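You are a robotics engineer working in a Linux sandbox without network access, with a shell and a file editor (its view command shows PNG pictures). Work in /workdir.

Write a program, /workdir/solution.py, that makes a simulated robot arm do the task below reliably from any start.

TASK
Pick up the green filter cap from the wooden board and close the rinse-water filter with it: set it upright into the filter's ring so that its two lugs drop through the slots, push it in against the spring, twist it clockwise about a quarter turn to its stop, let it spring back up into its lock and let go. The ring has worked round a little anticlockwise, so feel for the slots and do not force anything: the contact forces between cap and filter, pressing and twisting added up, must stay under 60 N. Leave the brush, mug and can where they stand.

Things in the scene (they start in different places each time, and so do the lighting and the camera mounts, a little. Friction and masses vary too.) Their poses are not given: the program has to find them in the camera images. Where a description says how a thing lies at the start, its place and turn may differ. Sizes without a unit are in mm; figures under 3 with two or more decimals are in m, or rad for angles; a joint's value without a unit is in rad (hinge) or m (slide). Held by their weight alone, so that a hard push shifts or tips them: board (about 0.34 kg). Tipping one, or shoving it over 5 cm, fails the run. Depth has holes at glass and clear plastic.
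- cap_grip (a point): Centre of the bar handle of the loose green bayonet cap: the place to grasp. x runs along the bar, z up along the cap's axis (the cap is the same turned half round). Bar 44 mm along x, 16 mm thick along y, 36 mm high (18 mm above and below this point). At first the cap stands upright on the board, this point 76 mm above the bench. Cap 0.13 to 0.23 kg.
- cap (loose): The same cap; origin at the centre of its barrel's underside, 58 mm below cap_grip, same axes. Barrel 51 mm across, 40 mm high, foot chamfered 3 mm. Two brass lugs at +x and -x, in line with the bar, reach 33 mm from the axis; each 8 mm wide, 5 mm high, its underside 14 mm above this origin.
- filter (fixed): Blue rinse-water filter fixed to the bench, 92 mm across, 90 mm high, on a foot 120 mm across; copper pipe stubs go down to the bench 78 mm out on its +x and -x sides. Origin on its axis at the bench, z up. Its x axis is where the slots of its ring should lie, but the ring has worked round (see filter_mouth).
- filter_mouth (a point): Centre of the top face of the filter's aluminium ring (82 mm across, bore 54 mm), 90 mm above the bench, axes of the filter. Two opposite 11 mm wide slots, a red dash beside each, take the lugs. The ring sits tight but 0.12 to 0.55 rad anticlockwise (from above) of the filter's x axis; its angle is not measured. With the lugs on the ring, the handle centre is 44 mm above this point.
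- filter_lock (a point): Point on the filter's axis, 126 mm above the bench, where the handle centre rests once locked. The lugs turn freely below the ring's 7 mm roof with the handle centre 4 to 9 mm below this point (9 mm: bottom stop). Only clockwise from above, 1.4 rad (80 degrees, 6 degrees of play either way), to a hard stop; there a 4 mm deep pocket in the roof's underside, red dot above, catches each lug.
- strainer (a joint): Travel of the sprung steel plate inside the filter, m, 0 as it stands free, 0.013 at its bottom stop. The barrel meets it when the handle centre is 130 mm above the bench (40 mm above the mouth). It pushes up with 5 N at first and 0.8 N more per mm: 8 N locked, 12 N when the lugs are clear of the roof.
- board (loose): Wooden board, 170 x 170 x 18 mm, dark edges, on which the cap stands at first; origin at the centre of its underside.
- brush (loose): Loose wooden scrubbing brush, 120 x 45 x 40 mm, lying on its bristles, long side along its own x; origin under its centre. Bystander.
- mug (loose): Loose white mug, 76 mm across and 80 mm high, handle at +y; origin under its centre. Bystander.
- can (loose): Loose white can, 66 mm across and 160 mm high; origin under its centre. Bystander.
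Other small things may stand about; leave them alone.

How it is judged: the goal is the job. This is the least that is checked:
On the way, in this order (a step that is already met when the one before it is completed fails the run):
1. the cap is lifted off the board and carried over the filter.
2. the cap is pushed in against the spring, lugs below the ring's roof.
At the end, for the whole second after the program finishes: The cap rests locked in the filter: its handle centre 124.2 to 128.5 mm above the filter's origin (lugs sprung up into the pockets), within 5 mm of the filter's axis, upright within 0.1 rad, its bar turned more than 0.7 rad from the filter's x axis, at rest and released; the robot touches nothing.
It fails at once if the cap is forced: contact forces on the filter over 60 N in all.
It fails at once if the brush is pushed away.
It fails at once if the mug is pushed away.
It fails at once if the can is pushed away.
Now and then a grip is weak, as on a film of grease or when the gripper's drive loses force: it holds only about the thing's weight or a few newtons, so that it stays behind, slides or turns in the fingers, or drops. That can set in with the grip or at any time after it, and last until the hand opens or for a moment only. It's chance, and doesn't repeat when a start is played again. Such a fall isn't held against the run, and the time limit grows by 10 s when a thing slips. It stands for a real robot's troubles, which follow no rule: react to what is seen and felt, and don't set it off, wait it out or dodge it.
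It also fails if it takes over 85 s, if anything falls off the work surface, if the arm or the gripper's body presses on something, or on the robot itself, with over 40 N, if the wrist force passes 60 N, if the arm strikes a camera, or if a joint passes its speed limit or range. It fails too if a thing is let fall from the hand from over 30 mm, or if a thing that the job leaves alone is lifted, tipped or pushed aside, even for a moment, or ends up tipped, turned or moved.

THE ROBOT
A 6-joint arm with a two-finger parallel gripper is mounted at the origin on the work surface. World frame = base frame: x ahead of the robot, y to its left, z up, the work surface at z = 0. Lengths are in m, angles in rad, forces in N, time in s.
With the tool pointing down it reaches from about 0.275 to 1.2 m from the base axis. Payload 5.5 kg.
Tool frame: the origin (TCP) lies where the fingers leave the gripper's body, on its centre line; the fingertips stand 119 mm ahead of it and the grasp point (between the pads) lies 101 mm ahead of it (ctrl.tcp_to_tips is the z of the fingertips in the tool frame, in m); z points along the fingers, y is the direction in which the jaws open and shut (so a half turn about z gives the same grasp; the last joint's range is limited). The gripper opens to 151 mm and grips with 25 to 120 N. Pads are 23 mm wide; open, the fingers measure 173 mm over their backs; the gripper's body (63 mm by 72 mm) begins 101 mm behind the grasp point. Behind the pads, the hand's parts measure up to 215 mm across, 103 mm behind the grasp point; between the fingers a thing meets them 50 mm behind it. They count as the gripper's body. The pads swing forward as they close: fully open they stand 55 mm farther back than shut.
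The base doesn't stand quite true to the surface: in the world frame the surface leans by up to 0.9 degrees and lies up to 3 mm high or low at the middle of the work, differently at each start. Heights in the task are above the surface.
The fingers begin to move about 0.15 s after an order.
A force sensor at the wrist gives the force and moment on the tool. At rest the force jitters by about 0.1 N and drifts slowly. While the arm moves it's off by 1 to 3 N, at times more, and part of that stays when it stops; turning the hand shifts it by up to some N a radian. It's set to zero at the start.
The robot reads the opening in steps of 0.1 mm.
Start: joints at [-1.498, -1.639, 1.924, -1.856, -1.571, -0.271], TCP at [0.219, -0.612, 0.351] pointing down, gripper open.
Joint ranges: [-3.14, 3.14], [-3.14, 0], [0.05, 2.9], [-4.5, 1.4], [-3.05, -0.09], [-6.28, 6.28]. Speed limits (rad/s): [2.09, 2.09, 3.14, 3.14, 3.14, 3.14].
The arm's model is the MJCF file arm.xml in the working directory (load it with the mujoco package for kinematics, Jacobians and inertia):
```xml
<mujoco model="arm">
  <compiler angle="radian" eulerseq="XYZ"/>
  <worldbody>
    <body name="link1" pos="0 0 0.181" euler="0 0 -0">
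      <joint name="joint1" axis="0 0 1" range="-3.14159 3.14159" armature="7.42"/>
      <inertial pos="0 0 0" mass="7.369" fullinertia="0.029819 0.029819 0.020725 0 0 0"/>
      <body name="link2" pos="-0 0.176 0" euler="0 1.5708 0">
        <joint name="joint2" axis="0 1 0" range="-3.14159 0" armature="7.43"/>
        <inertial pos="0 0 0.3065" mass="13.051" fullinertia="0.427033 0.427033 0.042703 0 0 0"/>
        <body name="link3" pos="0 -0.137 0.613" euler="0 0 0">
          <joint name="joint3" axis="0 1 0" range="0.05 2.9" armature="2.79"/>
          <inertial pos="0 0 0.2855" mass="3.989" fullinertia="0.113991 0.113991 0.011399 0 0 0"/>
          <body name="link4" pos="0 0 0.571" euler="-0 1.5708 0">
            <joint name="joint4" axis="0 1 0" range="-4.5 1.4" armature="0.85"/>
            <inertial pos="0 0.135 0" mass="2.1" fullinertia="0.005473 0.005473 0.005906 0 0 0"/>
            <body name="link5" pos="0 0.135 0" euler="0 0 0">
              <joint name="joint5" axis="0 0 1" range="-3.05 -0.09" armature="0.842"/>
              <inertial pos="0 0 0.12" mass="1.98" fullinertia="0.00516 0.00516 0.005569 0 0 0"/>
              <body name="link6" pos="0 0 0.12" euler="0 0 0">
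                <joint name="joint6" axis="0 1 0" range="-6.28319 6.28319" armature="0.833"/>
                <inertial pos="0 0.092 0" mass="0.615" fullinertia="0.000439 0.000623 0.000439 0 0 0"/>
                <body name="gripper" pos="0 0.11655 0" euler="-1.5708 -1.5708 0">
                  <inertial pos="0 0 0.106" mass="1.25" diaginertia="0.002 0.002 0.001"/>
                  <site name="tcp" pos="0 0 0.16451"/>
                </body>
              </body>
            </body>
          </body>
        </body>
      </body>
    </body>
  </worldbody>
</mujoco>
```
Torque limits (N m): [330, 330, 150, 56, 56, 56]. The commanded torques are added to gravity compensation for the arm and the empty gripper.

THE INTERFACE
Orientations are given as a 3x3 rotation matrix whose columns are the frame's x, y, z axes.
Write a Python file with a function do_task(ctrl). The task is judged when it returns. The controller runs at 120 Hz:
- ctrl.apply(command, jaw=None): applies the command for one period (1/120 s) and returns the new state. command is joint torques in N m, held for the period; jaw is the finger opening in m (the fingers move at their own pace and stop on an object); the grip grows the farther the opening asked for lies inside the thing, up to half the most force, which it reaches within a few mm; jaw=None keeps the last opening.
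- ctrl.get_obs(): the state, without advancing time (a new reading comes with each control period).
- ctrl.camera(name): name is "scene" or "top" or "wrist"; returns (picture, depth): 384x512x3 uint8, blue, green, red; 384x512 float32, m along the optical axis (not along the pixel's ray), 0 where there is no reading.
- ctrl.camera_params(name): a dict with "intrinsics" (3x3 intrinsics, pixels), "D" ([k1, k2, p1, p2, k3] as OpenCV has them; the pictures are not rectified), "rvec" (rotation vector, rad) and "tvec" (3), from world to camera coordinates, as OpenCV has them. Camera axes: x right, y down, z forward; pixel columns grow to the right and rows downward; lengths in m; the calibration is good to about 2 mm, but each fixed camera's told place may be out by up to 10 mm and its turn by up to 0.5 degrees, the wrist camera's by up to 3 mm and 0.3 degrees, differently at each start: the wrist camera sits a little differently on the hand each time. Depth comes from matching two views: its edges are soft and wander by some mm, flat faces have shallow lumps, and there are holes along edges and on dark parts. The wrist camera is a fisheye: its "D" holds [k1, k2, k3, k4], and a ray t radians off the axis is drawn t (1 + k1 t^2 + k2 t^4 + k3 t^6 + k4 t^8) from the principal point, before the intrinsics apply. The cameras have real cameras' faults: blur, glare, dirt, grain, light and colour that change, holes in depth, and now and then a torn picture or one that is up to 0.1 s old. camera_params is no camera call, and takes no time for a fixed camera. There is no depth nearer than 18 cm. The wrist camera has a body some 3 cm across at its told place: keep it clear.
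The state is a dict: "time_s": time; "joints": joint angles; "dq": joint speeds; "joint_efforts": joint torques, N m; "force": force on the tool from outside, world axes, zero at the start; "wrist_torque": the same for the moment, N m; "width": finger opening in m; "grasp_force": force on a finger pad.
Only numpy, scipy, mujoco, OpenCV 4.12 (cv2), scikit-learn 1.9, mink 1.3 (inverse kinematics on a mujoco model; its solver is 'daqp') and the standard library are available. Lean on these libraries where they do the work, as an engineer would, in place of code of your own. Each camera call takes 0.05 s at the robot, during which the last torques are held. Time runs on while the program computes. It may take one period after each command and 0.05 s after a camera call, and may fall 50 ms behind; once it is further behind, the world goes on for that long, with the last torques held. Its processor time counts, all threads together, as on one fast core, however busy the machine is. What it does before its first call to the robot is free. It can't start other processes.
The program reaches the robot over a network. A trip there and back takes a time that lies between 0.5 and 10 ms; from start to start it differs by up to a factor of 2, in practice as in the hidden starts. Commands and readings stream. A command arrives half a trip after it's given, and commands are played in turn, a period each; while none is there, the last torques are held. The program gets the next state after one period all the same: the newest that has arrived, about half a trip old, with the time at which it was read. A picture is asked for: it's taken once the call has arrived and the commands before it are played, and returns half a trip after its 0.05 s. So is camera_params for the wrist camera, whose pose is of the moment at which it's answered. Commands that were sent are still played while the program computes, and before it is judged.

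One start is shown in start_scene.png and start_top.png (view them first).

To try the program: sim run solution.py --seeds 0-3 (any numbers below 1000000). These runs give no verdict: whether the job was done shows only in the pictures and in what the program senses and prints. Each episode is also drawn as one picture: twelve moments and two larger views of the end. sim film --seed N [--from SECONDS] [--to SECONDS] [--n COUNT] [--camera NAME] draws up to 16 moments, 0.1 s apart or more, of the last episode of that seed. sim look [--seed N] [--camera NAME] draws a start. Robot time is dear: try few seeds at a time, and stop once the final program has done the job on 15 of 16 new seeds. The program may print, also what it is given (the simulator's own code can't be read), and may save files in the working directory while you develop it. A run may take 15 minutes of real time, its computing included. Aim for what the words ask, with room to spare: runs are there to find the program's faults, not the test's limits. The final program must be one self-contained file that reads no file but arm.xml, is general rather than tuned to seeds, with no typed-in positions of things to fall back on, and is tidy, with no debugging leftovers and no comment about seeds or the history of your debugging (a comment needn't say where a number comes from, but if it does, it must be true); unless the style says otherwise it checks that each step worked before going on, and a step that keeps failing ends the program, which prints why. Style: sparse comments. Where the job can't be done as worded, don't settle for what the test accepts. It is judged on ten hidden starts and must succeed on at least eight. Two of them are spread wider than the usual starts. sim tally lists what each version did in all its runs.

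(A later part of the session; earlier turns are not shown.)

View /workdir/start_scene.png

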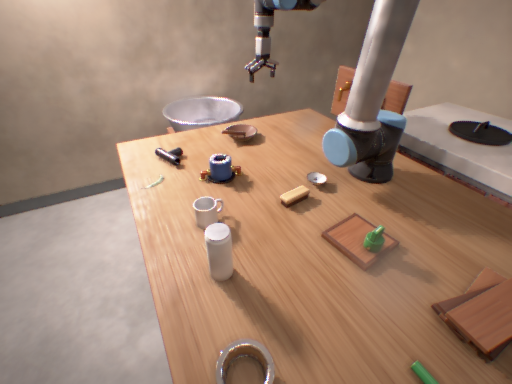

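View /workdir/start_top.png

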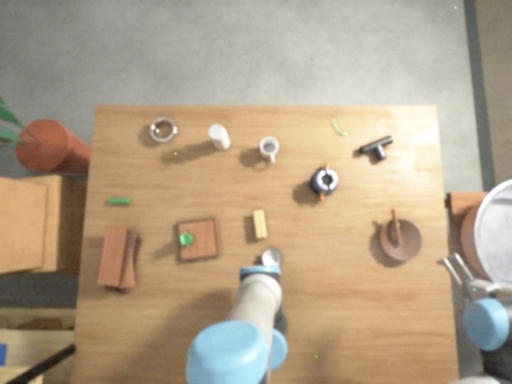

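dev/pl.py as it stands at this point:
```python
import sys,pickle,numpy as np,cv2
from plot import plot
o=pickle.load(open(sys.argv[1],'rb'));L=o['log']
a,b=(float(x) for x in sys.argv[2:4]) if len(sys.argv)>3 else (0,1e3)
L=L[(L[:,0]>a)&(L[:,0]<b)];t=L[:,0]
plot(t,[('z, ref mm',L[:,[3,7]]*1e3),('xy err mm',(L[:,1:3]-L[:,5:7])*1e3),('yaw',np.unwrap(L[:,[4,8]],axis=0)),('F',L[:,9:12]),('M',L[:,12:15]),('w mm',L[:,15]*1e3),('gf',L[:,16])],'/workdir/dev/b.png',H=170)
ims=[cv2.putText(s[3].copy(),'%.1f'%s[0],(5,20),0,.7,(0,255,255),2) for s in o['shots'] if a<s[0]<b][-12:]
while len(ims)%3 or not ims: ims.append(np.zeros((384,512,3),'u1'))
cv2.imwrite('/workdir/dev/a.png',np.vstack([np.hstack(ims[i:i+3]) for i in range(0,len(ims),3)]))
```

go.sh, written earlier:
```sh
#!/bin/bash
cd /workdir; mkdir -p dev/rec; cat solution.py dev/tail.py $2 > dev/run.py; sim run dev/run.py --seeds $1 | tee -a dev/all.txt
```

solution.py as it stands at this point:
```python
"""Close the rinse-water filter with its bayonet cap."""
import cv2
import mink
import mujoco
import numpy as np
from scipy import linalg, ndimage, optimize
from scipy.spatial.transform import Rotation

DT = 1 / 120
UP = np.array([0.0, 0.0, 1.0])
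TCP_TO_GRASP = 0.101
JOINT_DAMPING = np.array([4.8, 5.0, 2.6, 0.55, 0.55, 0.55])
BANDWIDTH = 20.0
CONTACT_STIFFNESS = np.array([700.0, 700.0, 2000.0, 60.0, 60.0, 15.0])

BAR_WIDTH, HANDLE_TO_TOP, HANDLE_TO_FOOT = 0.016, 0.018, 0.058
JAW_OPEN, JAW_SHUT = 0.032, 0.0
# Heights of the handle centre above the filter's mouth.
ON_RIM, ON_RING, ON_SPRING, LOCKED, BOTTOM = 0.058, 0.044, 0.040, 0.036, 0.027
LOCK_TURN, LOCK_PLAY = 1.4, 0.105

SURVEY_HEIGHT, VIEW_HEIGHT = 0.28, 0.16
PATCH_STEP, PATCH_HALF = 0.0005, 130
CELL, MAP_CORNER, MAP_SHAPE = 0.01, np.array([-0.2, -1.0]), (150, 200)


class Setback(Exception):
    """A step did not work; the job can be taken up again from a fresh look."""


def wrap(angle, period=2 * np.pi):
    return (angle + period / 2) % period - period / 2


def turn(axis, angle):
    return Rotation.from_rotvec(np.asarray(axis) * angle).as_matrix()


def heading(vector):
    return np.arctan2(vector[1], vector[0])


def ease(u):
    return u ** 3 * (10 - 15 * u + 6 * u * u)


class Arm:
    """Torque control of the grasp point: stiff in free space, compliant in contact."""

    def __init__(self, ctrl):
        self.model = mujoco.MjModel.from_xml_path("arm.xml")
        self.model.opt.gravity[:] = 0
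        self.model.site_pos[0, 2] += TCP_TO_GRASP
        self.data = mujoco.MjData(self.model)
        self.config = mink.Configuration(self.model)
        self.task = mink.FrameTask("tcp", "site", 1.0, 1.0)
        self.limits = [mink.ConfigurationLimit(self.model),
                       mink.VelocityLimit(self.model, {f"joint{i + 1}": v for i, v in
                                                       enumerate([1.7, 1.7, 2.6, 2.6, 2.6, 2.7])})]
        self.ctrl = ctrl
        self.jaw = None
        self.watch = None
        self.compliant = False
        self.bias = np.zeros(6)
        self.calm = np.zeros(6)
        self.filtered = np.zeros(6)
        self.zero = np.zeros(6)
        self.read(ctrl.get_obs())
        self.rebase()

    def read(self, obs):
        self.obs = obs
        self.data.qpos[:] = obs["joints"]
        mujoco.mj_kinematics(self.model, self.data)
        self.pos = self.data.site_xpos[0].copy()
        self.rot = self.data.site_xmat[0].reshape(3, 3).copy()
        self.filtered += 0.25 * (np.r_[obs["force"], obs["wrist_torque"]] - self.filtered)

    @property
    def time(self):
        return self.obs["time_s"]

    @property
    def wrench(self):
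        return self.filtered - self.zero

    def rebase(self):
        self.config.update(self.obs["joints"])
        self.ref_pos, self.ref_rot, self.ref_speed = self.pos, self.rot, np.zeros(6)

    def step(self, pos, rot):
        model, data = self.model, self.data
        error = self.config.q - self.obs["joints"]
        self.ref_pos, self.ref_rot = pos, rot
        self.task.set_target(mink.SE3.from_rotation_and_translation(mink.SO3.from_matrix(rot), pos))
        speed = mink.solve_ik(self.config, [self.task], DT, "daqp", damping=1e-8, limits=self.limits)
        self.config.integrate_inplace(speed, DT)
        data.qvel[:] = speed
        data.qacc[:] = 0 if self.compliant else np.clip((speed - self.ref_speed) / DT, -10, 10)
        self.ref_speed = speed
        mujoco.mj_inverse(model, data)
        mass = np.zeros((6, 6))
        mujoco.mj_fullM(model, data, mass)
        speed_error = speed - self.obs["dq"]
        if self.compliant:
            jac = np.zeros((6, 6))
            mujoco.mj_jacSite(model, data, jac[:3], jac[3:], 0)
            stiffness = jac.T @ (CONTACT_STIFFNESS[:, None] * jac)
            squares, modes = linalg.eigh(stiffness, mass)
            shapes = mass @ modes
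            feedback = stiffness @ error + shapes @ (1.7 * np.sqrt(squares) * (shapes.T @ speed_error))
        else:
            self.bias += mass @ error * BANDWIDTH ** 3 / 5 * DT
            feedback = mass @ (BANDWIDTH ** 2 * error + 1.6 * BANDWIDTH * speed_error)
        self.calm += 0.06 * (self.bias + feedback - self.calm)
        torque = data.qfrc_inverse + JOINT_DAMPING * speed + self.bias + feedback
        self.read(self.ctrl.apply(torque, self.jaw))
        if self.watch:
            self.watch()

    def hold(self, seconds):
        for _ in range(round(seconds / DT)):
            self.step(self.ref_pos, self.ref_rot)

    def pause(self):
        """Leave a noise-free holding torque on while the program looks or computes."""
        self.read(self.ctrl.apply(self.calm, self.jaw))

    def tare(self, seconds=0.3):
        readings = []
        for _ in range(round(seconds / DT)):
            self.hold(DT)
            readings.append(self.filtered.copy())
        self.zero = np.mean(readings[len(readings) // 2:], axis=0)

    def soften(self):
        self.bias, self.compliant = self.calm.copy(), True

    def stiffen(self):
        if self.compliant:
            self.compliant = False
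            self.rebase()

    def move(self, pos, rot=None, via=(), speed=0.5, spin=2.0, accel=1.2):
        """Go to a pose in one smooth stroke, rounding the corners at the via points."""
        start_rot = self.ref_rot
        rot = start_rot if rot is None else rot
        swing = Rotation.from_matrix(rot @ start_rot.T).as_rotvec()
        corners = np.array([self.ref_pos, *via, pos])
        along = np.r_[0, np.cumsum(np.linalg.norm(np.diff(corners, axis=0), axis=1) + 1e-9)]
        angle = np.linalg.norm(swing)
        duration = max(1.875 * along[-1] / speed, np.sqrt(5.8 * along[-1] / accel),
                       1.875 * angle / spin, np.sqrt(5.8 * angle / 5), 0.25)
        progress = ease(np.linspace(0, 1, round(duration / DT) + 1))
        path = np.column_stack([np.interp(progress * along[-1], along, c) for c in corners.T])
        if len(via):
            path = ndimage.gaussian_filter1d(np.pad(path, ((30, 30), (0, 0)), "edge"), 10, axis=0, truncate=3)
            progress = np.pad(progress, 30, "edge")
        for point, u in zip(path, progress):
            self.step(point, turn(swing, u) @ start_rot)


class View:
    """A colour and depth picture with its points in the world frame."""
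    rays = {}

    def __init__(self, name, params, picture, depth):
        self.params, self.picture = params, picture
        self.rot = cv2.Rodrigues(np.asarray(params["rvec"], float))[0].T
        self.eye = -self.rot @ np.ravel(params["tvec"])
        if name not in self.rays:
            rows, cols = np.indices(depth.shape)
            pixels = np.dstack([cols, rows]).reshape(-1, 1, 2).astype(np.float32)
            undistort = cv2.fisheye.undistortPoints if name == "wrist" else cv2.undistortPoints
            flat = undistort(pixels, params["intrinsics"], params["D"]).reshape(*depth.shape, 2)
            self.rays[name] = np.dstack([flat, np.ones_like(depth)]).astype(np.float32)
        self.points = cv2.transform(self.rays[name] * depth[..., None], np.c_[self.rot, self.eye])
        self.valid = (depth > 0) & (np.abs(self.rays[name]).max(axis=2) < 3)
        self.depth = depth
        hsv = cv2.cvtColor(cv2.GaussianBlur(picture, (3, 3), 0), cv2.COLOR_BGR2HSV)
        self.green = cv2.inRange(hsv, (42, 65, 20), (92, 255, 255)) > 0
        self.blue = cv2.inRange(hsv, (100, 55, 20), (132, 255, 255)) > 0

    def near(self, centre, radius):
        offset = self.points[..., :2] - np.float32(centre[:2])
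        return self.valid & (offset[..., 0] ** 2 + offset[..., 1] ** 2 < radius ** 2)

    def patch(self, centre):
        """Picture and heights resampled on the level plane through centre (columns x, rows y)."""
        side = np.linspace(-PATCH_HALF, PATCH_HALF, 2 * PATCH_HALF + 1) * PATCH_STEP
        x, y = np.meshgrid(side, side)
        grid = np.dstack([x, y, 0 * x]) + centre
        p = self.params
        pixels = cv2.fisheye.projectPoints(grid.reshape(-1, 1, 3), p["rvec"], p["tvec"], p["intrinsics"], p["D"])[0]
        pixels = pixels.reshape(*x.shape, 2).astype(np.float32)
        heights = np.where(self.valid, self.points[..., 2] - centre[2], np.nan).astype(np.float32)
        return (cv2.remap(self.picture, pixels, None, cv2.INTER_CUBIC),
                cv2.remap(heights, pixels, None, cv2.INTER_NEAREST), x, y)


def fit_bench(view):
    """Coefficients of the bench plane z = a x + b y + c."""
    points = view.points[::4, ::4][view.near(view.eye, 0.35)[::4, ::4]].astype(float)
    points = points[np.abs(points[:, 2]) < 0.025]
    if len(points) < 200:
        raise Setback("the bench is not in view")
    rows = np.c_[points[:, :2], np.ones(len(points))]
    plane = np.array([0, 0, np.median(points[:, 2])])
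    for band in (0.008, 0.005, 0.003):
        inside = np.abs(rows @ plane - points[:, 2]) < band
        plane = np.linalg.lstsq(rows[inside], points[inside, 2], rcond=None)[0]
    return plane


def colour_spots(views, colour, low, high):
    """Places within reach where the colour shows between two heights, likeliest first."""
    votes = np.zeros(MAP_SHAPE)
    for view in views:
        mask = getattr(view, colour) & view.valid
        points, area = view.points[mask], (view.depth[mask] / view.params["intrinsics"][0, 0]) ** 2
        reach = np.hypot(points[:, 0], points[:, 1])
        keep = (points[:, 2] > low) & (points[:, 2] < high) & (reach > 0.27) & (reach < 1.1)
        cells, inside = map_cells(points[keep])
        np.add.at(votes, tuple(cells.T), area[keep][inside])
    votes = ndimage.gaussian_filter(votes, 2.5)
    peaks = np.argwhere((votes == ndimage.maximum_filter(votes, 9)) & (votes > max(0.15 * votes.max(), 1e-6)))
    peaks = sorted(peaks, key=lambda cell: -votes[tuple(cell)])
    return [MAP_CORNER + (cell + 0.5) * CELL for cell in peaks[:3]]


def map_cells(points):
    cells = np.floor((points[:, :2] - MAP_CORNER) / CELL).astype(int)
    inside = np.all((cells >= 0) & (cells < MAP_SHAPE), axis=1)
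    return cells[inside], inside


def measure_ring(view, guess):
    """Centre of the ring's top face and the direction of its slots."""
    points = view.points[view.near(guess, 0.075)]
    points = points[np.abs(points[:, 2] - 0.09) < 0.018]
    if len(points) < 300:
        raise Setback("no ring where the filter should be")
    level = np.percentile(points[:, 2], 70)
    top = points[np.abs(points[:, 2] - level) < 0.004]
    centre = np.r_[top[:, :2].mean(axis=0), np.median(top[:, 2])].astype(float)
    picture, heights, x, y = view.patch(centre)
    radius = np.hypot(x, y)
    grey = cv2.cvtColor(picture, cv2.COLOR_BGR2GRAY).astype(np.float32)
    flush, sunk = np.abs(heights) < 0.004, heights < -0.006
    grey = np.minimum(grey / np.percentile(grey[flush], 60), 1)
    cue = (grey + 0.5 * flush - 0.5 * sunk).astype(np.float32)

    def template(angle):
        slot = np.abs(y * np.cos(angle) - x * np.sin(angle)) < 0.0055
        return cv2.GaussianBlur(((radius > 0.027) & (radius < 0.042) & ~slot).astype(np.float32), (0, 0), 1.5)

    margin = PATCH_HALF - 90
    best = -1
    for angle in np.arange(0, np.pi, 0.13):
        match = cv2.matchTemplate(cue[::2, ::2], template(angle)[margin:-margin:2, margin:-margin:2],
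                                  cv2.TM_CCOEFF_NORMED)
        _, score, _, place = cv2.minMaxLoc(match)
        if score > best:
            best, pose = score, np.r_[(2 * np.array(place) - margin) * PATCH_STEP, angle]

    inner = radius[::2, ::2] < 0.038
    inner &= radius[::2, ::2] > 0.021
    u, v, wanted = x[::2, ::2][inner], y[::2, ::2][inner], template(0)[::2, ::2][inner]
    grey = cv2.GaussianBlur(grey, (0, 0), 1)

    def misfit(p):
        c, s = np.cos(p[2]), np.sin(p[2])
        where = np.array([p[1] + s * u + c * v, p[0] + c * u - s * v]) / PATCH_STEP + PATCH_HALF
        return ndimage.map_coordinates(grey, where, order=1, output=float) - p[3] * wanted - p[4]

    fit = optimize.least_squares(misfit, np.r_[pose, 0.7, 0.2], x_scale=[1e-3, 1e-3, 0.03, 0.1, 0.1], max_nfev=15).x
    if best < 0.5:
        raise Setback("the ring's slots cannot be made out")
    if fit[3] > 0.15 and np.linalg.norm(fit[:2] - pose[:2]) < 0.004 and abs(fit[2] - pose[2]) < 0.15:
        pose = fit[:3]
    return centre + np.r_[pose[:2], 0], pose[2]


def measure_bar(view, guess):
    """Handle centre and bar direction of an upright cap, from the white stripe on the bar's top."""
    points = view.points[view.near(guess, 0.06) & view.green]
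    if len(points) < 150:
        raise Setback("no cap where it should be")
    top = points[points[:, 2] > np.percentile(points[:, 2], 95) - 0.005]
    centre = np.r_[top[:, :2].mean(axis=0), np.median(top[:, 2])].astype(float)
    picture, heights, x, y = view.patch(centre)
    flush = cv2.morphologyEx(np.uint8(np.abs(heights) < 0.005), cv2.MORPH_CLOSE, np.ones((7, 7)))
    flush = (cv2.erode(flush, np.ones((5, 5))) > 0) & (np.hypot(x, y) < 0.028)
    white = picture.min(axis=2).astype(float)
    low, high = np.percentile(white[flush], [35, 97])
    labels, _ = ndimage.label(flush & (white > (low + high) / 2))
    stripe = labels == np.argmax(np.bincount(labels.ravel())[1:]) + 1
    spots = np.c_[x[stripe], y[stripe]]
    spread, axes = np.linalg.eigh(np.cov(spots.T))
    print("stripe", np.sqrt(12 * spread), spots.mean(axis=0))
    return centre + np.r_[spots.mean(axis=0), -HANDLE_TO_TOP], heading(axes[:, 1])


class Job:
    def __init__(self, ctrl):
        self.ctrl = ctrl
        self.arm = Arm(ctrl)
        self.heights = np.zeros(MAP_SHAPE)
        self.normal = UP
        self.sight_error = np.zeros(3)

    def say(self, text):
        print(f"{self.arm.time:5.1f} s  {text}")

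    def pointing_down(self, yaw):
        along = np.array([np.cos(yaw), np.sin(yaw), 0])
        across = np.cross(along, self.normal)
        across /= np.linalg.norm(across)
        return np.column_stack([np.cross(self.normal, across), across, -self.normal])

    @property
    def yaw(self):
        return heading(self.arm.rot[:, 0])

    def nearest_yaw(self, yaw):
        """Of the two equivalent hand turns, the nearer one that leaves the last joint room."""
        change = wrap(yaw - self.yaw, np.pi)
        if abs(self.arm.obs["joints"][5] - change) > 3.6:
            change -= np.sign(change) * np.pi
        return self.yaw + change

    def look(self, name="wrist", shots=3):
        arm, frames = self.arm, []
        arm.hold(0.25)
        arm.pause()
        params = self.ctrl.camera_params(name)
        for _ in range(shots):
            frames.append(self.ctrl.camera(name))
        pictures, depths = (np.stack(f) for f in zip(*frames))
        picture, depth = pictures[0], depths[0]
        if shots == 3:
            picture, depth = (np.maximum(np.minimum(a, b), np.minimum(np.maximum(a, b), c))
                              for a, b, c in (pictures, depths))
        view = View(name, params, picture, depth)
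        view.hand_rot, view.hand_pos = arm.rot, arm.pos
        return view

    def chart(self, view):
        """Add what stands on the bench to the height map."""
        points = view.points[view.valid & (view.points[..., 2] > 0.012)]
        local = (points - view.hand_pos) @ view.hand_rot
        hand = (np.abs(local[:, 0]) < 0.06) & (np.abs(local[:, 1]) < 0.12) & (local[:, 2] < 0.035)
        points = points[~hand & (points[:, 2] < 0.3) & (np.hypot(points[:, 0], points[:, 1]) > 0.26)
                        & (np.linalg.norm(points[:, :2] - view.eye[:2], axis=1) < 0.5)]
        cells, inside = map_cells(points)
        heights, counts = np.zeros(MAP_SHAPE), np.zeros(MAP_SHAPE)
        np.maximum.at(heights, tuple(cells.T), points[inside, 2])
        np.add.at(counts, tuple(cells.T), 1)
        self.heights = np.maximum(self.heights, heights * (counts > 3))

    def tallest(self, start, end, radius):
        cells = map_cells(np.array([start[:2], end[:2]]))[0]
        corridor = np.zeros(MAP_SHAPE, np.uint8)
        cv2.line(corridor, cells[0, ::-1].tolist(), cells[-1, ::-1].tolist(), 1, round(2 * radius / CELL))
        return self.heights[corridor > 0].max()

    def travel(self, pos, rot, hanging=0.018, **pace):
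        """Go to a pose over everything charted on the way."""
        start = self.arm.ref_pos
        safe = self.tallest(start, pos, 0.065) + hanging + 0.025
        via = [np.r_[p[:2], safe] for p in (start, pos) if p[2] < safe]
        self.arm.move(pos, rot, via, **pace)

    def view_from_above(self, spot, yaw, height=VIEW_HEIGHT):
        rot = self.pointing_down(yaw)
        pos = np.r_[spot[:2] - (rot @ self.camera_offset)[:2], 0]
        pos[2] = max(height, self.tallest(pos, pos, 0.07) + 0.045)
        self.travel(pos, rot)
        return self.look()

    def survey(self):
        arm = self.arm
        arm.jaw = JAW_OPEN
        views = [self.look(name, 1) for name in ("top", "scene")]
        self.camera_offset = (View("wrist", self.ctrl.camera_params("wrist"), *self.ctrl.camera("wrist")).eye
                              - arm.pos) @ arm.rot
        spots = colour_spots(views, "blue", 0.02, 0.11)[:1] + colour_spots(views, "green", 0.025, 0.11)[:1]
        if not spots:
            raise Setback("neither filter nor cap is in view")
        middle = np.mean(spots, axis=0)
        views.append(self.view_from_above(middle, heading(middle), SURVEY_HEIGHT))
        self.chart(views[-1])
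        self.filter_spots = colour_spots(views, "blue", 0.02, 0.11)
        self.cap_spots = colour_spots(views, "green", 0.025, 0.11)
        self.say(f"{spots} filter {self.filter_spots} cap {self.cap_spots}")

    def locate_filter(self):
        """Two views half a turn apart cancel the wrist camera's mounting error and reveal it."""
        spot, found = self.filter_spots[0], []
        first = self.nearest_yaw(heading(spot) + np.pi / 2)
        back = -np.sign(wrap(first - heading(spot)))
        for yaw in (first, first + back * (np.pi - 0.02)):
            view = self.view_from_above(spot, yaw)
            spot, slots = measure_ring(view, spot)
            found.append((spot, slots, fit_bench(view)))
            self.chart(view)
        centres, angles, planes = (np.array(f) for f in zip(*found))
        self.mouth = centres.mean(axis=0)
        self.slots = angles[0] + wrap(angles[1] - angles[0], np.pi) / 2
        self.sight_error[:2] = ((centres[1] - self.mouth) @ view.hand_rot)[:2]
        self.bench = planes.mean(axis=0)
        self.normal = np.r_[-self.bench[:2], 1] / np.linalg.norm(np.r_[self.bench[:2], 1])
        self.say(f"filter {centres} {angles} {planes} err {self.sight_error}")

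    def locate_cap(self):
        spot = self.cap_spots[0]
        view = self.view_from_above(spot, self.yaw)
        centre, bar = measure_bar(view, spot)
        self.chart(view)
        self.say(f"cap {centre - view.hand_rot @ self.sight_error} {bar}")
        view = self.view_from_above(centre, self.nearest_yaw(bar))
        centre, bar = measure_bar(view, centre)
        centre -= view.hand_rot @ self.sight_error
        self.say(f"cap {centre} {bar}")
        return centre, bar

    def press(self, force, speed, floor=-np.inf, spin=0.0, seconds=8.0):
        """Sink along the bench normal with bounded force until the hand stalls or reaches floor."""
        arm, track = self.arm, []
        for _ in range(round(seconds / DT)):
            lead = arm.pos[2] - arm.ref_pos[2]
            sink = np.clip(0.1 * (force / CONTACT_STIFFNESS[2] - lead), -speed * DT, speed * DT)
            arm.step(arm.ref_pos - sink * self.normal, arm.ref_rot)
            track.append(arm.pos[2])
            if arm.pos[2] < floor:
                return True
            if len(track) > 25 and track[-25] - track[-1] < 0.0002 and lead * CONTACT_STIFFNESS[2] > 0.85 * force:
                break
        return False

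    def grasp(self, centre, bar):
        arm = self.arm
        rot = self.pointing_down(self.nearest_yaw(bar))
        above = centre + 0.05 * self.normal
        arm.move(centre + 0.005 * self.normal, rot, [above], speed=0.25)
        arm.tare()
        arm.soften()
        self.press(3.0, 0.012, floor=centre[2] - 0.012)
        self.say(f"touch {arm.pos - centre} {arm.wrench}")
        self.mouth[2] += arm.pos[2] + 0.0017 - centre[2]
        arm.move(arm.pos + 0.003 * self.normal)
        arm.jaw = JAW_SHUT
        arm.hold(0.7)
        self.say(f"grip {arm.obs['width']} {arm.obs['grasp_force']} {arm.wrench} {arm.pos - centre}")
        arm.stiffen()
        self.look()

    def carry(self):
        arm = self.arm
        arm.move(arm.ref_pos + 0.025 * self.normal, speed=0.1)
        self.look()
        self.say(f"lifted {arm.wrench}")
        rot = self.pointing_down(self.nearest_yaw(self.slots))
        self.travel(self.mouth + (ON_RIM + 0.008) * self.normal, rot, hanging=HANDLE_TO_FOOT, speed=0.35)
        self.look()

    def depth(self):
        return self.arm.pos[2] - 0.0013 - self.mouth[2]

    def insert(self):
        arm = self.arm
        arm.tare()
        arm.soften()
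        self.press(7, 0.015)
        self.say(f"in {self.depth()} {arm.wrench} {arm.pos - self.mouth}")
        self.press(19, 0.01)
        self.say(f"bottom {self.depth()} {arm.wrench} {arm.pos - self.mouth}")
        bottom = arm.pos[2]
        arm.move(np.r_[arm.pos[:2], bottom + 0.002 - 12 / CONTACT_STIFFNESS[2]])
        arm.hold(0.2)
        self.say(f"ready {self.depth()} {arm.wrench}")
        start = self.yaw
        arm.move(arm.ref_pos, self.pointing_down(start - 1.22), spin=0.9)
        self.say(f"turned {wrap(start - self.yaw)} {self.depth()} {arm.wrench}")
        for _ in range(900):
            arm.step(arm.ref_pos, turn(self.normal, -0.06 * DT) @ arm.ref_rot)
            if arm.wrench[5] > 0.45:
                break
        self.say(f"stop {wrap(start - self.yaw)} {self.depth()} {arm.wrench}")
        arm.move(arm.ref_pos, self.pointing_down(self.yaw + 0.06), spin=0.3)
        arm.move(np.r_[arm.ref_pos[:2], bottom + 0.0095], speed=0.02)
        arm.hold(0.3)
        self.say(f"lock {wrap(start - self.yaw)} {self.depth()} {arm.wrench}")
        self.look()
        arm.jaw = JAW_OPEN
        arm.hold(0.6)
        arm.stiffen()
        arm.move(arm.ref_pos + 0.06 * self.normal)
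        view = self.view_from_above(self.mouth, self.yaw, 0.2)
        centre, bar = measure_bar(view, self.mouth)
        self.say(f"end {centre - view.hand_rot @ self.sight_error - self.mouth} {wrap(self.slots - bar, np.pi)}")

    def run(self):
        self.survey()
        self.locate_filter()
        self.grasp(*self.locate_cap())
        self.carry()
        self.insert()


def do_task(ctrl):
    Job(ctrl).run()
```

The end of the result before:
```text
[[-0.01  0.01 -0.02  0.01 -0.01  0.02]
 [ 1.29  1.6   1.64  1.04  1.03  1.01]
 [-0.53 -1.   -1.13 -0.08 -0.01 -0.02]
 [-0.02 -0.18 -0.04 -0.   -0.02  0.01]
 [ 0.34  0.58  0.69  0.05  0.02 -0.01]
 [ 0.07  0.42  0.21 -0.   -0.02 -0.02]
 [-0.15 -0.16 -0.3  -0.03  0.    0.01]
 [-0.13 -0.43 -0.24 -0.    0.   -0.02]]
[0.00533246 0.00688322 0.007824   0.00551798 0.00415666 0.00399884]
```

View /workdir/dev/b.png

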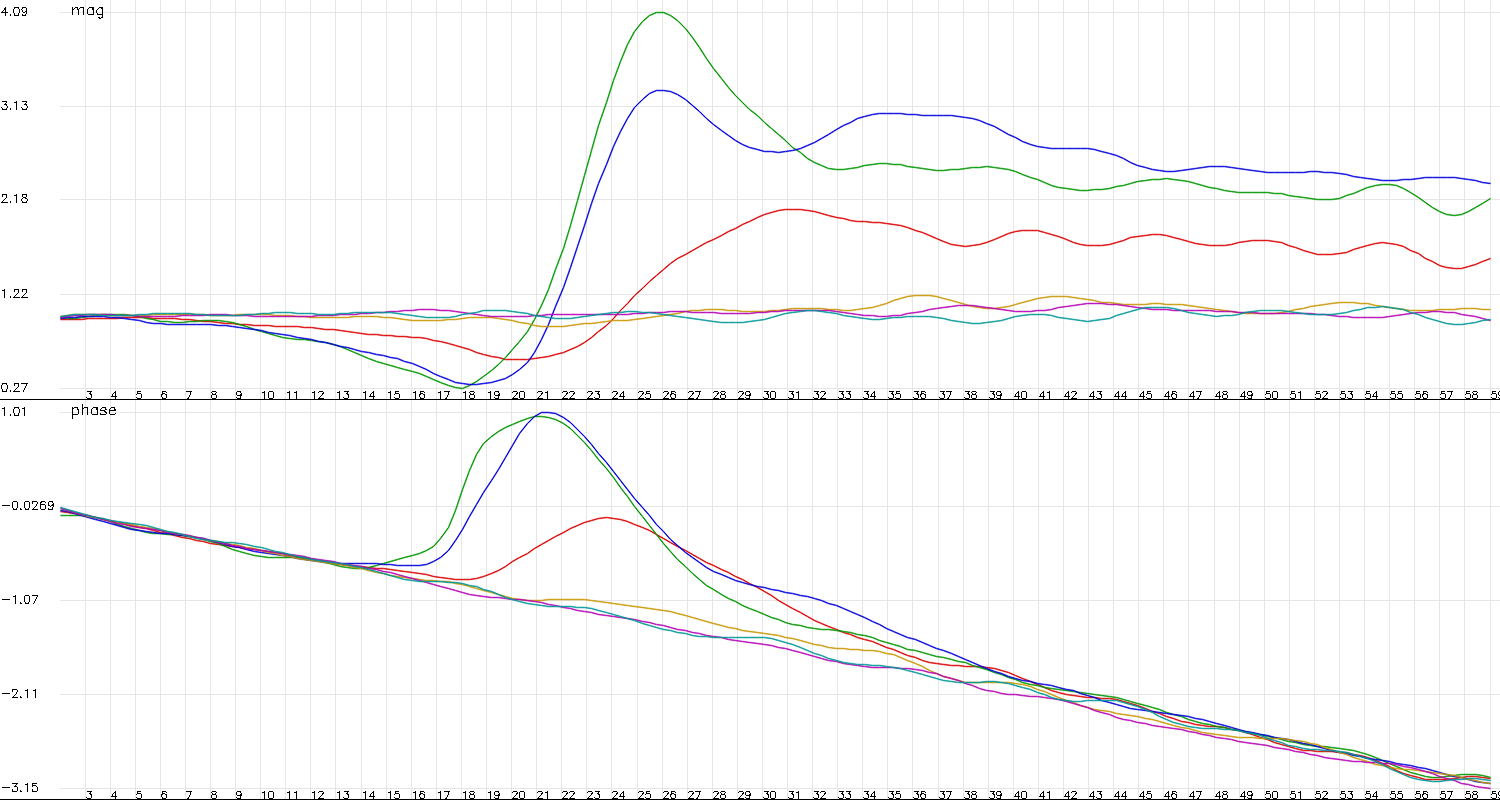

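```bash
cd /workdir; python - <<'E'
s=open('solution.py').read()
s=s.replace("BANDWIDTH = 20.0","BANDWIDTH = 14.0")
s=s.replace("        self.filtered = np.zeros(6)\n","        self.recent = [np.zeros(6)] * 3\n        self.filtered = np.zeros(6)\n")
s=s.replace("        self.calm += 0.06","        # A shallow notch keeps the feedback from ringing the elastic joints (about 26 Hz).\n        self.recent = [feedback] + self.recent[:2]\n        feedback = 0.7 * self.recent[0] + 0.3 * self.recent[2]\n        self.calm += 0.06")
open('solution.py','w').write(s)
E
dev/go.sh 1; python dev/pl.py $(ls -t dev/rec/* | head -1) 13 100
```

View /workdir/dev/a.png

View /workdir/dev/b.png

```text
seed 1: ran (40.48 s)
  peaks (forces smoothed over 0.04 s; joint_speed as a share of its limit): {'wrist_N': 18.94, 'joint_speed': 0.83}
  printed:
      3.8 s  [array([ 0.545, -0.095]), array([0.665, 0.215])] filter [array([ 0.545, -0.095])] cap [array([0.655, 0.205])]
      9.9 s  filter [[ 0.5355 -0.1354  0.0891]
     [ 0.5402 -0.1327  0.0892]] [0.9081 0.9109] [[-0.0154 -0.0023  0.0072]
     [-0.0099  0.0007  0.0047]] err [-0.0017 -0.0021  0.    ]
    stripe [0.0033 0.0299] [-0.001   0.0003]
     11.7 s  cap [0.6607 0.199  0.0732] -2.4792817816222708
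    stripe [0.0031 0.0292] [-0.0013 -0.0004]
     13.6 s  cap [0.6607 0.1988 0.0731] -2.4817623700929716
     16.5 s  touch [ 0.0004 -0.     -0.0006] [-0.0568 -0.182   4.3627  0.0084 -0.0346  0.0076]
     17.4 s  grip 0.013786 61.328608989715576 [-0.4704  0.3957  1.9536 -0.004   0.121  -0.0037] [ 0.0002 -0.      0.0032]
     18.6 s  lifted [-0.0518 -0.0485 -1.6904 -0.0086 -0.0028  0.0011]
     25.0 s  in 0.03729557746767587 [ 0.2622 -0.0441  7.112  -0.0239  0.0208  0.001 ] [ 0.0008 -0.0001  0.0386]
     26.6 s  bottom 0.02751780833361711 [-0.6244  0.2125 20.6561  0.1669  0.4181  0.0022] [ 0.0007 -0.0001  0.0288]
     27.0 s  ready 0.030506252748113416 [ 0.223  -0.3149 12.5055 -0.0893  0.0018  0.0133]
     29.6 s  turned 1.2596860919346105 0.030048417357665003 [-2.2078  2.1261 12.9522 -0.15    0.2111  0.0221]
     34.4 s  stop 1.503345703333414 0.030042548957162962 [-1.8933  3.2962 12.962   0.0641  0.0954  0.454 ]
     36.5 s  lock 1.4405938352861662 0.0366458861966501 [-2.2558  3.7219 -0.7965  0.1892  0.0722  0.0833]
    stripe [0.0026 0.0298] [0.0001 0.0005]
     39.0 s  end [0.001  0.0002 0.0351] 1.439915183418519
    /workdir/dev/rec/221656322.pkl
seed 1 drawn, picture: /workdir/pics/film_8_1.png
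1 run
```

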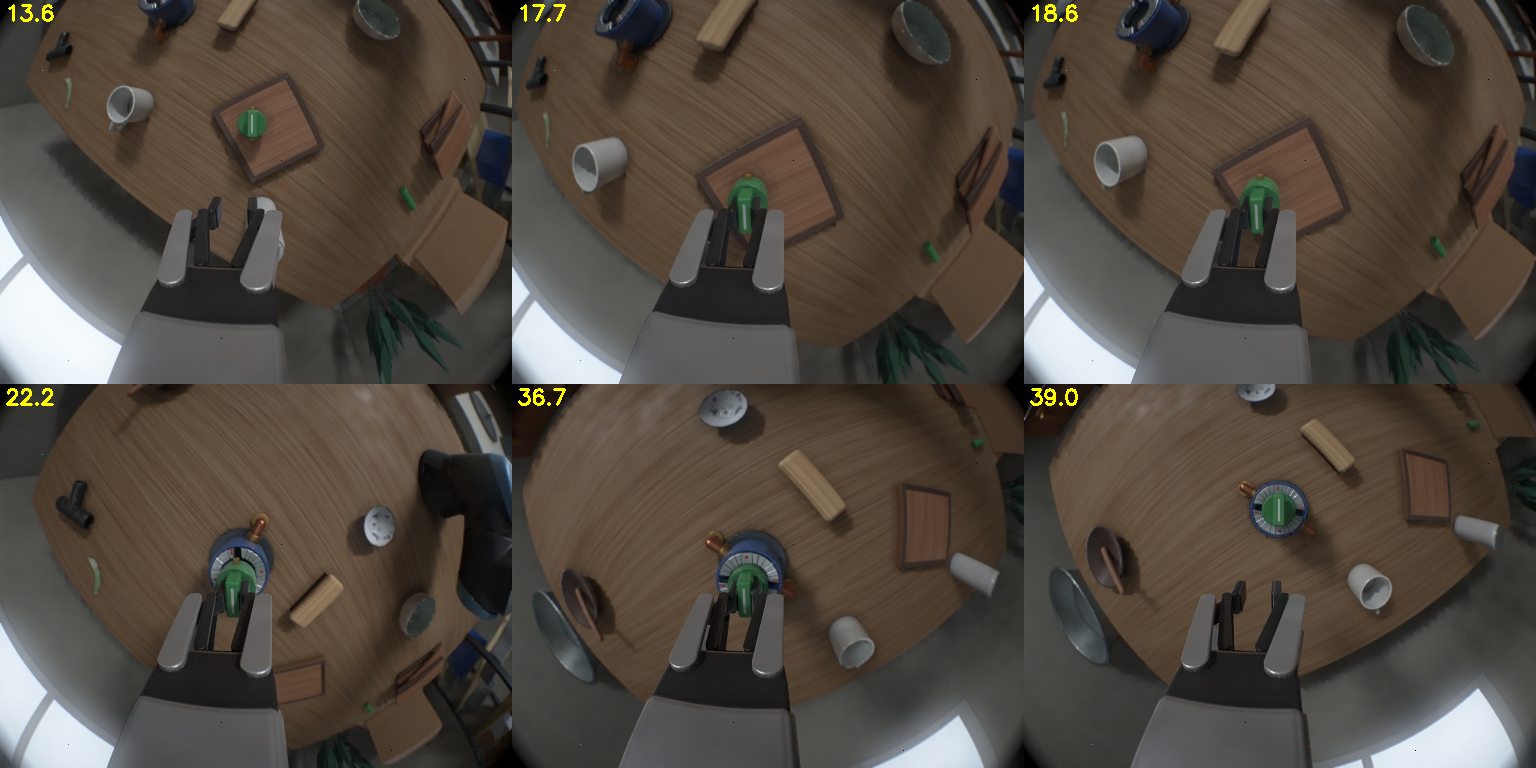

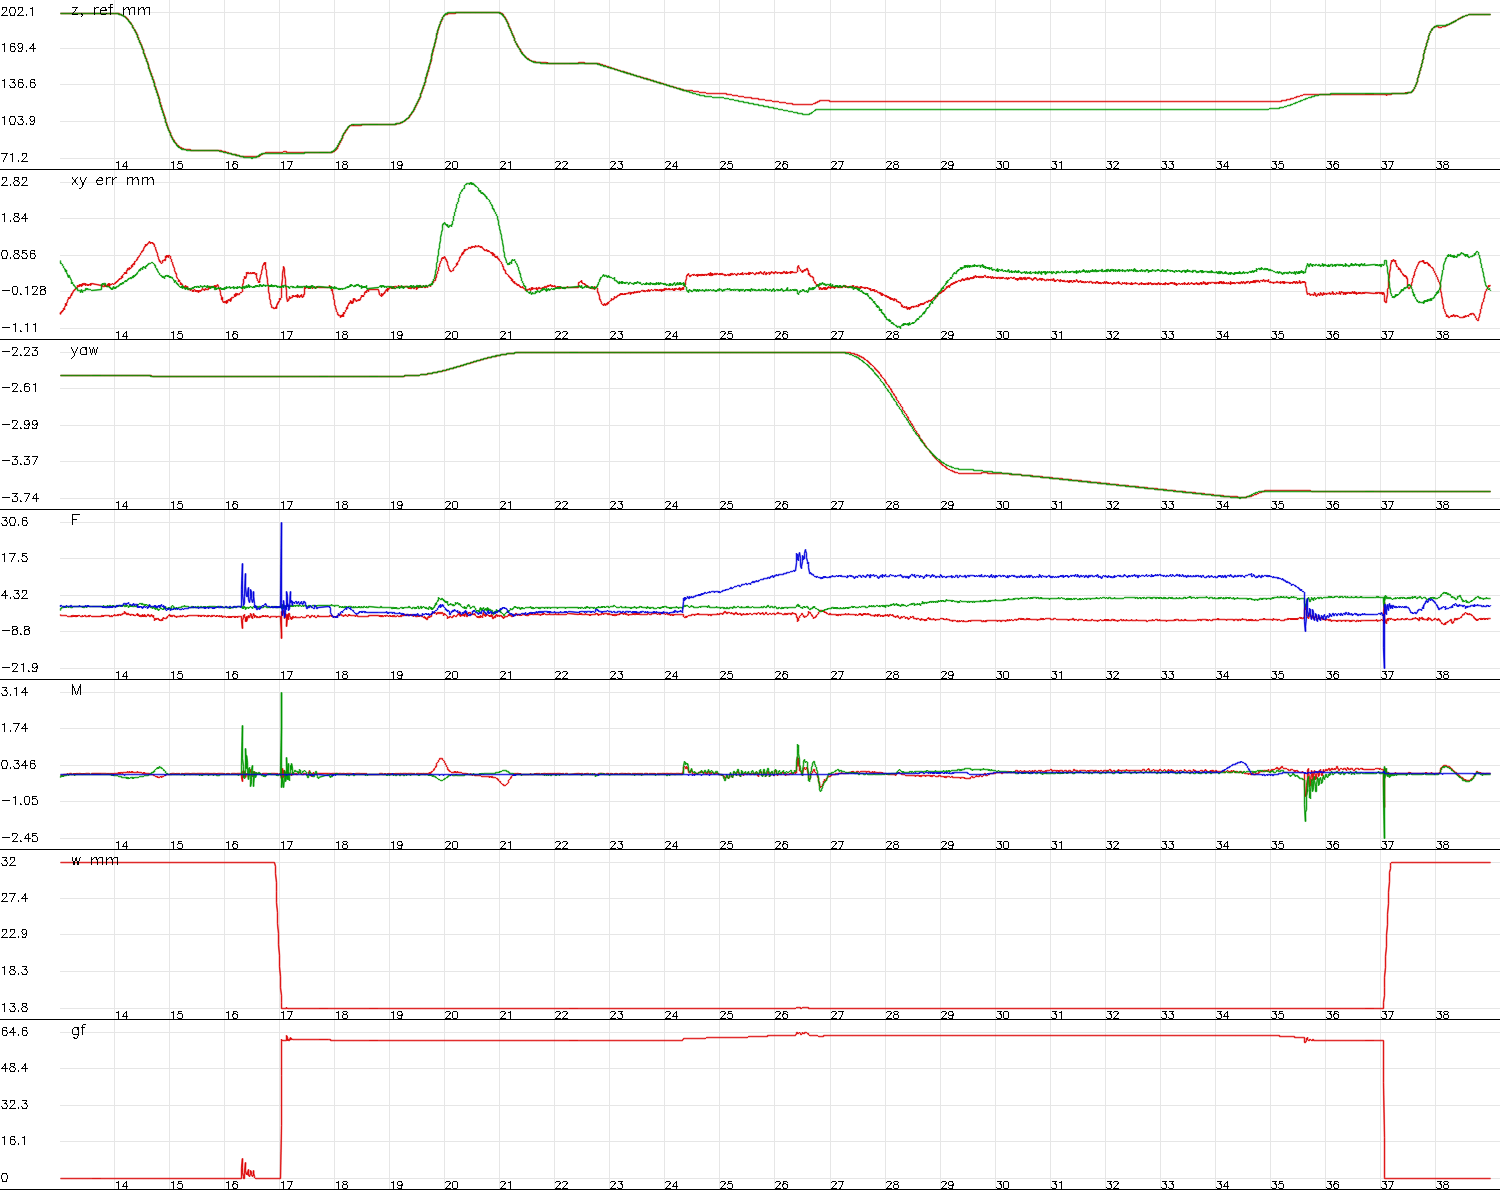

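```bash
cd /workdir; python - <<'E'
s=open('solution.py').read()
s=s.replace("    def soften(self):","""    def set_jaw(self, opening, speed=0.03):
        start = self.jaw
        for self.jaw in np.linspace(start, opening, 2 + round(abs(opening - start) / speed / DT)):
            self.hold(DT)
        self.hold(0.25)

    def soften(self):""")
s=s.replace("        arm.jaw = JAW_SHUT\n        arm.hold(0.7)\n","        arm.set_jaw(JAW_SHUT)\n")
s=s.replace("        arm.jaw = JAW_OPEN\n        arm.hold(0.6)\n","        arm.set_jaw(JAW_OPEN)\n")
s=s.replace("0.032, 0.0\n","0.032, 0.004\n").replace("-0.06 * DT","-0.09 * DT")
open('solution.py','w').write(s)
E
dev/go.sh 2-7
```

```text
seed 2: ran (41.23 s)
  peaks (forces smoothed over 0.04 s; joint_speed as a share of its limit): {'wrist_N': 18.35, 'joint_speed': 0.85}
  printed:
      3.6 s  [array([0.565, 0.305]), array([ 0.455, -0.205])] filter [array([0.535, 0.225]), array([0.565, 0.305])] cap [array([ 0.455, -0.205]), array([0.525, 0.645])]
      9.1 s  filter [[0.5422 0.2649 0.0928]
     [0.5463 0.2614 0.0928]] [0.0026 0.0064] [[ 0.001   0.0103  0.0005]
     [ 0.0039  0.0103 -0.001 ]] err [-0.0024  0.0013  0.    ]
    stripe [0.0031 0.0308] [ 0.0033 -0.0012]
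     11.3 s  cap [ 0.4566 -0.2207  0.0734] 2.86018778890863
    stripe [0.0034 0.0293] [-0.0003 -0.0008]
     14.3 s  cap [ 0.4557 -0.2203  0.0738] 2.8610384386453522
     17.3 s  touch [ 0.0001 -0.0001 -0.0031] [-0.1601 -0.2484  3.4772  0.0941  0.0877 -0.0102]
     18.7 s  grip 0.013899 59.953376054763794 [ 0.216  -0.0997  0.8828  0.0373 -0.0074 -0.0025] [0.     0.     0.0005]
     19.9 s  lifted [-0.1473 -0.235  -2.4572  0.0053 -0.0028 -0.    ]
     26.8 s  in 0.03730731274597769 [ 0.0202 -0.675   6.7623  0.0287 -0.0277  0.0012] [ 0.0003 -0.0004  0.0386]
     28.3 s  bottom 0.027687370255031804 [-0.5781 -0.2837 20.2544 -0.0176  0.2853  0.0086] [ 0.0004 -0.0003  0.029 ]
     28.7 s  ready 0.030635288367682353 [ 0.7256 -0.2591 12.5983  0.0837 -0.0543  0.0189]
     31.3 s  turned 1.260230940121514 0.030191779528766435 [ 0.4762 -2.0273 12.6092 -0.0689 -0.0521 -0.0005]
     34.6 s  stop 1.511670822558763 0.030178600893931748 [-0.2177 -1.2707 12.2664  0.1111  0.1156  0.4504]
     36.6 s  lock 1.4487054436781142 0.036863364833653975 [-0.0249 -1.007  -1.1724  0.096   0.1768  0.0595]
    stripe [0.0034 0.0297] [-0.0003 -0.0004]
     39.8 s  end [-0.0001 -0.0007  0.0373] 1.4442817976850724
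    /workdir/dev/rec/221745627.pkl
seed 3: ran (38.33 s)
  peaks (forces smoothed over 0.04 s; joint_speed as a share of its limit): {'wrist_N': 19.33, 'joint_speed': 0.82}
  printed:
      3.7 s  [array([ 0.535, -0.055]), array([0.525, 0.205])] filter [array([ 0.535, -0.055])] cap [array([0.525, 0.195])]
      9.2 s  filter [[ 0.5186 -0.0974  0.0858]
     [ 0.5185 -0.0967  0.0855]] [0.4594 0.4619] [[ 0.0109  0.0028 -0.0097]
     [ 0.0182  0.0062 -0.0132]] err [-0.0003  0.0001  0.    ]
    stripe [0.0033 0.0299] [-0.0014 -0.0005]
     10.9 s  cap [0.524  0.1958 0.0729] -2.840929489267136
    stripe [0.0033 0.0297] [ 0.0007 -0.0004]
     12.5 s  cap [0.5238 0.1957 0.073 ] -2.837928798106304
     15.3 s  touch [ 0.0004  0.     -0.0012] [-0.1842 -0.3967  4.3833 -0.0085  0.0663 -0.    ]
     16.8 s  grip 0.013899 59.99203383922577 [ 0.0474 -0.2766  1.177   0.0335  0.0328  0.0082] [0.0004 0.0001 0.0024]
     18.0 s  lifted [ 0.3236 -0.0439 -1.5345  0.0076 -0.007   0.0033]
     23.8 s  in 0.037080434921549305 [-0.1253  0.249   7.4381 -0.0061  0.0212 -0.0044] [-0.0001 -0.0003  0.0384]
     25.4 s  bottom 0.0274700147128438 [-1.4215  0.7416 21.3728  0.2041  0.395  -0.0044] [ 0.     -0.0003  0.0288]
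     25.8 s  ready 0.03043572004525133 [ 0.     -0.009  13.0522 -0.0388 -0.1037 -0.0002]
     28.4 s  turned 1.2601965491773033 0.029916602567849254 [-1.8745 -0.9898 13.3041 -0.1192  0.2058 -0.0164]
     31.7 s  stop 1.5131018350775314 0.02991937477158499 [-1.7854  0.1715 13.0708  0.1346  0.1628  0.451 ]
     33.7 s  lock 1.4504215117360992 0.03654122217695413 [-1.6919  0.6841 -0.645   0.2254  0.2963  0.0398]
    stripe [0.0028 0.0297] [ 0.0007 -0.0001]
     36.9 s  end [-0.001   0.      0.0354] 1.449202779831782
    /workdir/dev/rec/221739230.pkl
seed 4: stopped at 43.29 s: the force at the wrist passed 60 N (43.29 s)
  peaks (forces smoothed over 0.04 s; joint_speed as a share of its limit): {'wrist_N': 63.14, 'joint_speed': 0.75}
  printed:
      3.6 s  [array([0.705, 0.235]), array([ 0.455, -0.195])] filter [array([0.705, 0.225]), array([0.655, 0.165])] cap [array([ 0.455, -0.195]), array([0.525, 0.635])]
      9.3 s  filter [[0.6873 0.1939 0.088 ]
     [0.6869 0.1934 0.0881]] [0.0498 0.0555] [[-0.0074  0.0002  0.0035]
     [-0.0108 -0.0055  0.0071]] err [-0.0002 -0.0003  0.    ]
    stripe [0.0031 0.0295] [ 0.0018 -0.0012]
     11.4 s  cap [ 0.4549 -0.2076  0.0776] 2.555523698690656
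    stripe [0.0029 0.03  ] [0.0014 0.0002]
     12.7 s  cap [ 0.4545 -0.2074  0.0773] 2.5608475156303574
     15.4 s  touch [ 0.     -0.0001  0.0012] [-0.3178 -0.1693  4.1681  0.133   0.1791 -0.0092]
     16.8 s  grip 0.015481 15.534520447254181 [-0.3558 -0.1922  0.6816  0.0049  0.0286 -0.0066] [-0.0002  0.0001  0.0045]
     18.0 s  lifted [ 0.0481 -0.0009 -1.1302  0.0021  0.0064 -0.0047]
     27.5 s  in -0.004574770393171015 [-0.0329 -0.1342  7.4129 -0.0559  0.038   0.0036] [-0.0001  0.0001 -0.0033]
     29.0 s  bottom -0.014250970135456967 [-0.7699 -0.5361 19.8221 -0.0357  0.2994  0.0019] [-0.0001  0.0001 -0.013 ]
     29.5 s  ready -0.011402577348549228 [ 0.1962 -0.3401 12.2697 -0.0136 -0.0669  0.0073]
     32.0 s  turned 1.256412556937442 -0.011762673575943364 [-1.4458 -1.5194 12.7292 -0.6699 -0.2654  0.0462]
     39.5 s  stop 1.8878196018198459 -0.011822138838525245 [-2.28    1.1745 12.6573 -0.1879 -0.0896  0.0881]
     41.5 s  lock 1.8285668631454008 -0.0020554911618857613 [-1.9679  0.9305  4.8205 -0.165  -0.172  -0.0402]
    /workdir/dev/rec/221767680.pkl
seed 5: ran (37.22 s)
  peaks (forces smoothed over 0.04 s; joint_speed as a share of its limit): {'wrist_N': 18.91, 'joint_speed': 0.85}
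  printed:
      3.2 s  [array([ 0.475, -0.245]), array([0.585, 0.065])] filter [array([ 0.475, -0.245])] cap [array([0.585, 0.065])]
      8.2 s  filter [[ 0.4629 -0.2745  0.0844]
     [ 0.4592 -0.2767  0.0843]] [0.3199 0.3252] [[-0.0014  0.0128 -0.0007]
     [ 0.0001  0.0129 -0.0013]] err [0.0018 0.0012 0.    ]
    stripe [0.0031 0.0294] [-0.0009  0.0003]
     10.0 s  cap [0.5788 0.0626 0.0747] 1.1744689964608315
    stripe [0.0033 0.0293] [-0.0008 -0.0012]
     11.2 s  cap [0.5789 0.0626 0.0746] 1.1687760753571812
     14.1 s  touch [ 0.0004 -0.     -0.0008] [ 0.2549 -0.2472  4.6293  0.0018  0.0103 -0.009 ]
     15.5 s  grip 0.013899 60.01083970069885 [-0.3121  0.0578  0.6493  0.0131  0.0403  0.0096] [ 0.0005 -0.0001  0.0028]
     16.7 s  lifted [ 0.2681  0.0331 -2.1827 -0.0047 -0.0183 -0.0044]
     22.9 s  in 0.03703039549261028 [-0.3977  0.3523  6.9665  0.0204  0.0436  0.0074] [ 0.0001 -0.0007  0.0383]
     24.4 s  bottom 0.027313897534648246 [-1.3047  0.4643 20.828   0.3557  0.362  -0.0084] [ 0.0002 -0.0006  0.0286]
     24.9 s  ready 0.03033041360328731 [ 0.0927 -0.3569 12.2631 -0.0375 -0.0638  0.0057]
     27.4 s  turned 1.2598584368502905 0.029830269077231575 [-1.723  -2.3309 12.6637 -0.1754  0.2826  0.0774]
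     30.6 s  stop 1.50179263319073 0.02983491562293694 [-0.75   -1.5698 12.8024 -0.0143 -0.0309  0.4601]
     32.6 s  lock 1.4392625218825206 0.03646405656462337 [-1.3427 -1.7422 -1.1008 -0.0106  0.0672  0.146 ]
    stripe [0.0031 0.0295] [ 0.0011 -0.001 ]
     35.7 s  end [ 0.0002 -0.0014  0.035 ] 1.4382964167704086
    /workdir/dev/rec/221738859.pkl
seed 6: stopped at 43.46 s: the force at the wrist passed 60 N (43.46 s)
  peaks (forces smoothed over 0.04 s; joint_speed as a share of its limit): {'wrist_N': 66.11, 'joint_speed': 0.85}
  printed:
      3.6 s  [array([0.565, 0.225]), array([ 0.575, -0.205])] filter [array([0.565, 0.215])] cap [array([ 0.565, -0.205]), array([0.525, 0.625])]
      8.6 s  filter [[0.5241 0.1931 0.0949]
     [0.5255 0.1926 0.0952]] [0.4139 0.417 ] [[-0.0091  0.0056  0.0094]
     [-0.0129 -0.0004  0.0127]] err [-0.0005  0.0006  0.    ]
    stripe [0.0036 0.0293] [ 0.0032 -0.0004]
     10.6 s  cap [ 0.5631 -0.2186  0.0799] -3.0768767026351798
    stripe [0.0035 0.0298] [-0.0001 -0.0012]
     12.7 s  cap [ 0.5625 -0.219   0.0798] -3.0689813836338744
     15.8 s  touch [ 0.0004 -0.0004 -0.0039] [ 0.3053  0.0255  4.2361  0.0243 -0.0384  0.003 ]
     17.2 s  grip 0.015594 11.257192343473434 [-0.0033 -0.1829  0.0343 -0.0087 -0.0092  0.001 ] [ 0.0004 -0.0003 -0.0006]
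     18.4 s  lifted [-0.0042 -0.3073 -0.951  -0.0541 -0.0531 -0.0023]
     27.7 s  in -0.0048254816519046895 [-0.0093 -0.1672  7.4665 -0.0173  0.129   0.0081] [ 0.0001 -0.0001 -0.0035]
     29.2 s  bottom -0.014128809245153556 [-0.5821 -0.6919 20.0156 -0.0786  0.3375  0.0131] [-0.     -0.     -0.0128]
     29.6 s  ready -0.01115032433370497 [ 0.7441  0.1046 12.3191  0.0686 -0.0784  0.0195]
     32.2 s  turned 1.2567610715937079 -0.01171419447168584 [ 4.1026 -0.1734 12.8145 -0.6584 -0.7289  0.1492]
     39.7 s  stop 1.888323036725306 -0.011741265401515572 [ 4.5238  0.4529 12.5219 -0.1249 -0.4786  0.2388]
     41.7 s  lock 1.8285838995178372 -0.001962846722946082 [ 5.0496  0.6465  4.8051 -0.0959 -0.6013  0.1185]
    /workdir/dev/rec/221837230.pkl
seed 7: ran (39.96 s)
  peaks (forces smoothed over 0.04 s; joint_speed as a share of its limit): {'wrist_N': 19.36, 'joint_speed': 0.82}
  printed:
      3.5 s  [array([ 0.395, -0.205]), array([0.575, 0.275])] filter [array([ 0.395, -0.205])] cap [array([0.575, 0.265]), array([0.515, 0.625])]
      8.7 s  filter [[ 0.3876 -0.2443  0.088 ]
     [ 0.3895 -0.2438  0.0878]] [0.038 0.04 ] [[ 0.0044  0.0089 -0.0009]
     [ 0.0087  0.0154 -0.001 ]] err [-0.0007 -0.0007  0.    ]
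    stripe [0.0033 0.0295] [0.0002 0.    ]
     11.2 s  cap [0.5794 0.2649 0.0813] 3.039265622249226
    stripe [0.0028 0.0297] [0.0005 0.0003]
     12.8 s  cap [0.5793 0.2647 0.0814] 3.0417049680782657
     15.7 s  touch [ 0.0005 -0.     -0.0028] [ 0.0041  0.0638  4.4112 -0.0268 -0.0148 -0.0006]
     17.2 s  grip 0.013899 59.87388253211975 [ 0.3418  0.1202  0.5167  0.0457 -0.0363  0.0043] [0.0006 0.     0.0007]
     18.3 s  lifted [ 0.0349  0.1818 -1.4505  0.003  -0.0022 -0.0041]
     25.6 s  in 0.03693823101857245 [-0.0568 -0.1607  8.1908  0.0105  0.0424  0.004 ] [-0.0001 -0.0008  0.0382]
     27.1 s  bottom 0.027430841462952424 [-0.3779  0.2981 20.3556  0.337   0.2145  0.0042] [-0.     -0.0007  0.0287]
     27.5 s  ready 0.030430434983122742 [ 0.2136 -0.3159 12.5101 -0.0342 -0.0805  0.0084]
     30.1 s  turned 1.2593086987545554 0.029937965719904355 [-2.6703  0.096  13.0607 -0.1045  0.3285  0.012 ]
     33.4 s  stop 1.508520995250298 0.02994895967122556 [-1.8344  0.8304 12.8976  0.0157  0.1366  0.4548]
     35.4 s  lock 1.4457478828941026 0.036582090563612155 [-1.9174  0.8618 -1.0159  0.0657  0.1275  0.0649]
    stripe [0.0028 0.0296] [ 0.0007 -0.0023]
     38.5 s  end [-0.0004 -0.0013  0.0371] 1.4436749731286858
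    /workdir/dev/rec/221814359.pkl
seed 2 drawn, picture: /workdir/pics/film_14_2.png
seed 3 drawn, picture: /workdir/pics/film_14_3.png
seed 4 drawn, picture: /workdir/pics/film_14_4.png
seed 5 drawn, picture: /workdir/pics/film_14_5.png
seed 6 drawn, picture: /workdir/pics/film_14_6.png
seed 7 drawn, picture: /workdir/pics/film_14_7.png
6 run
```

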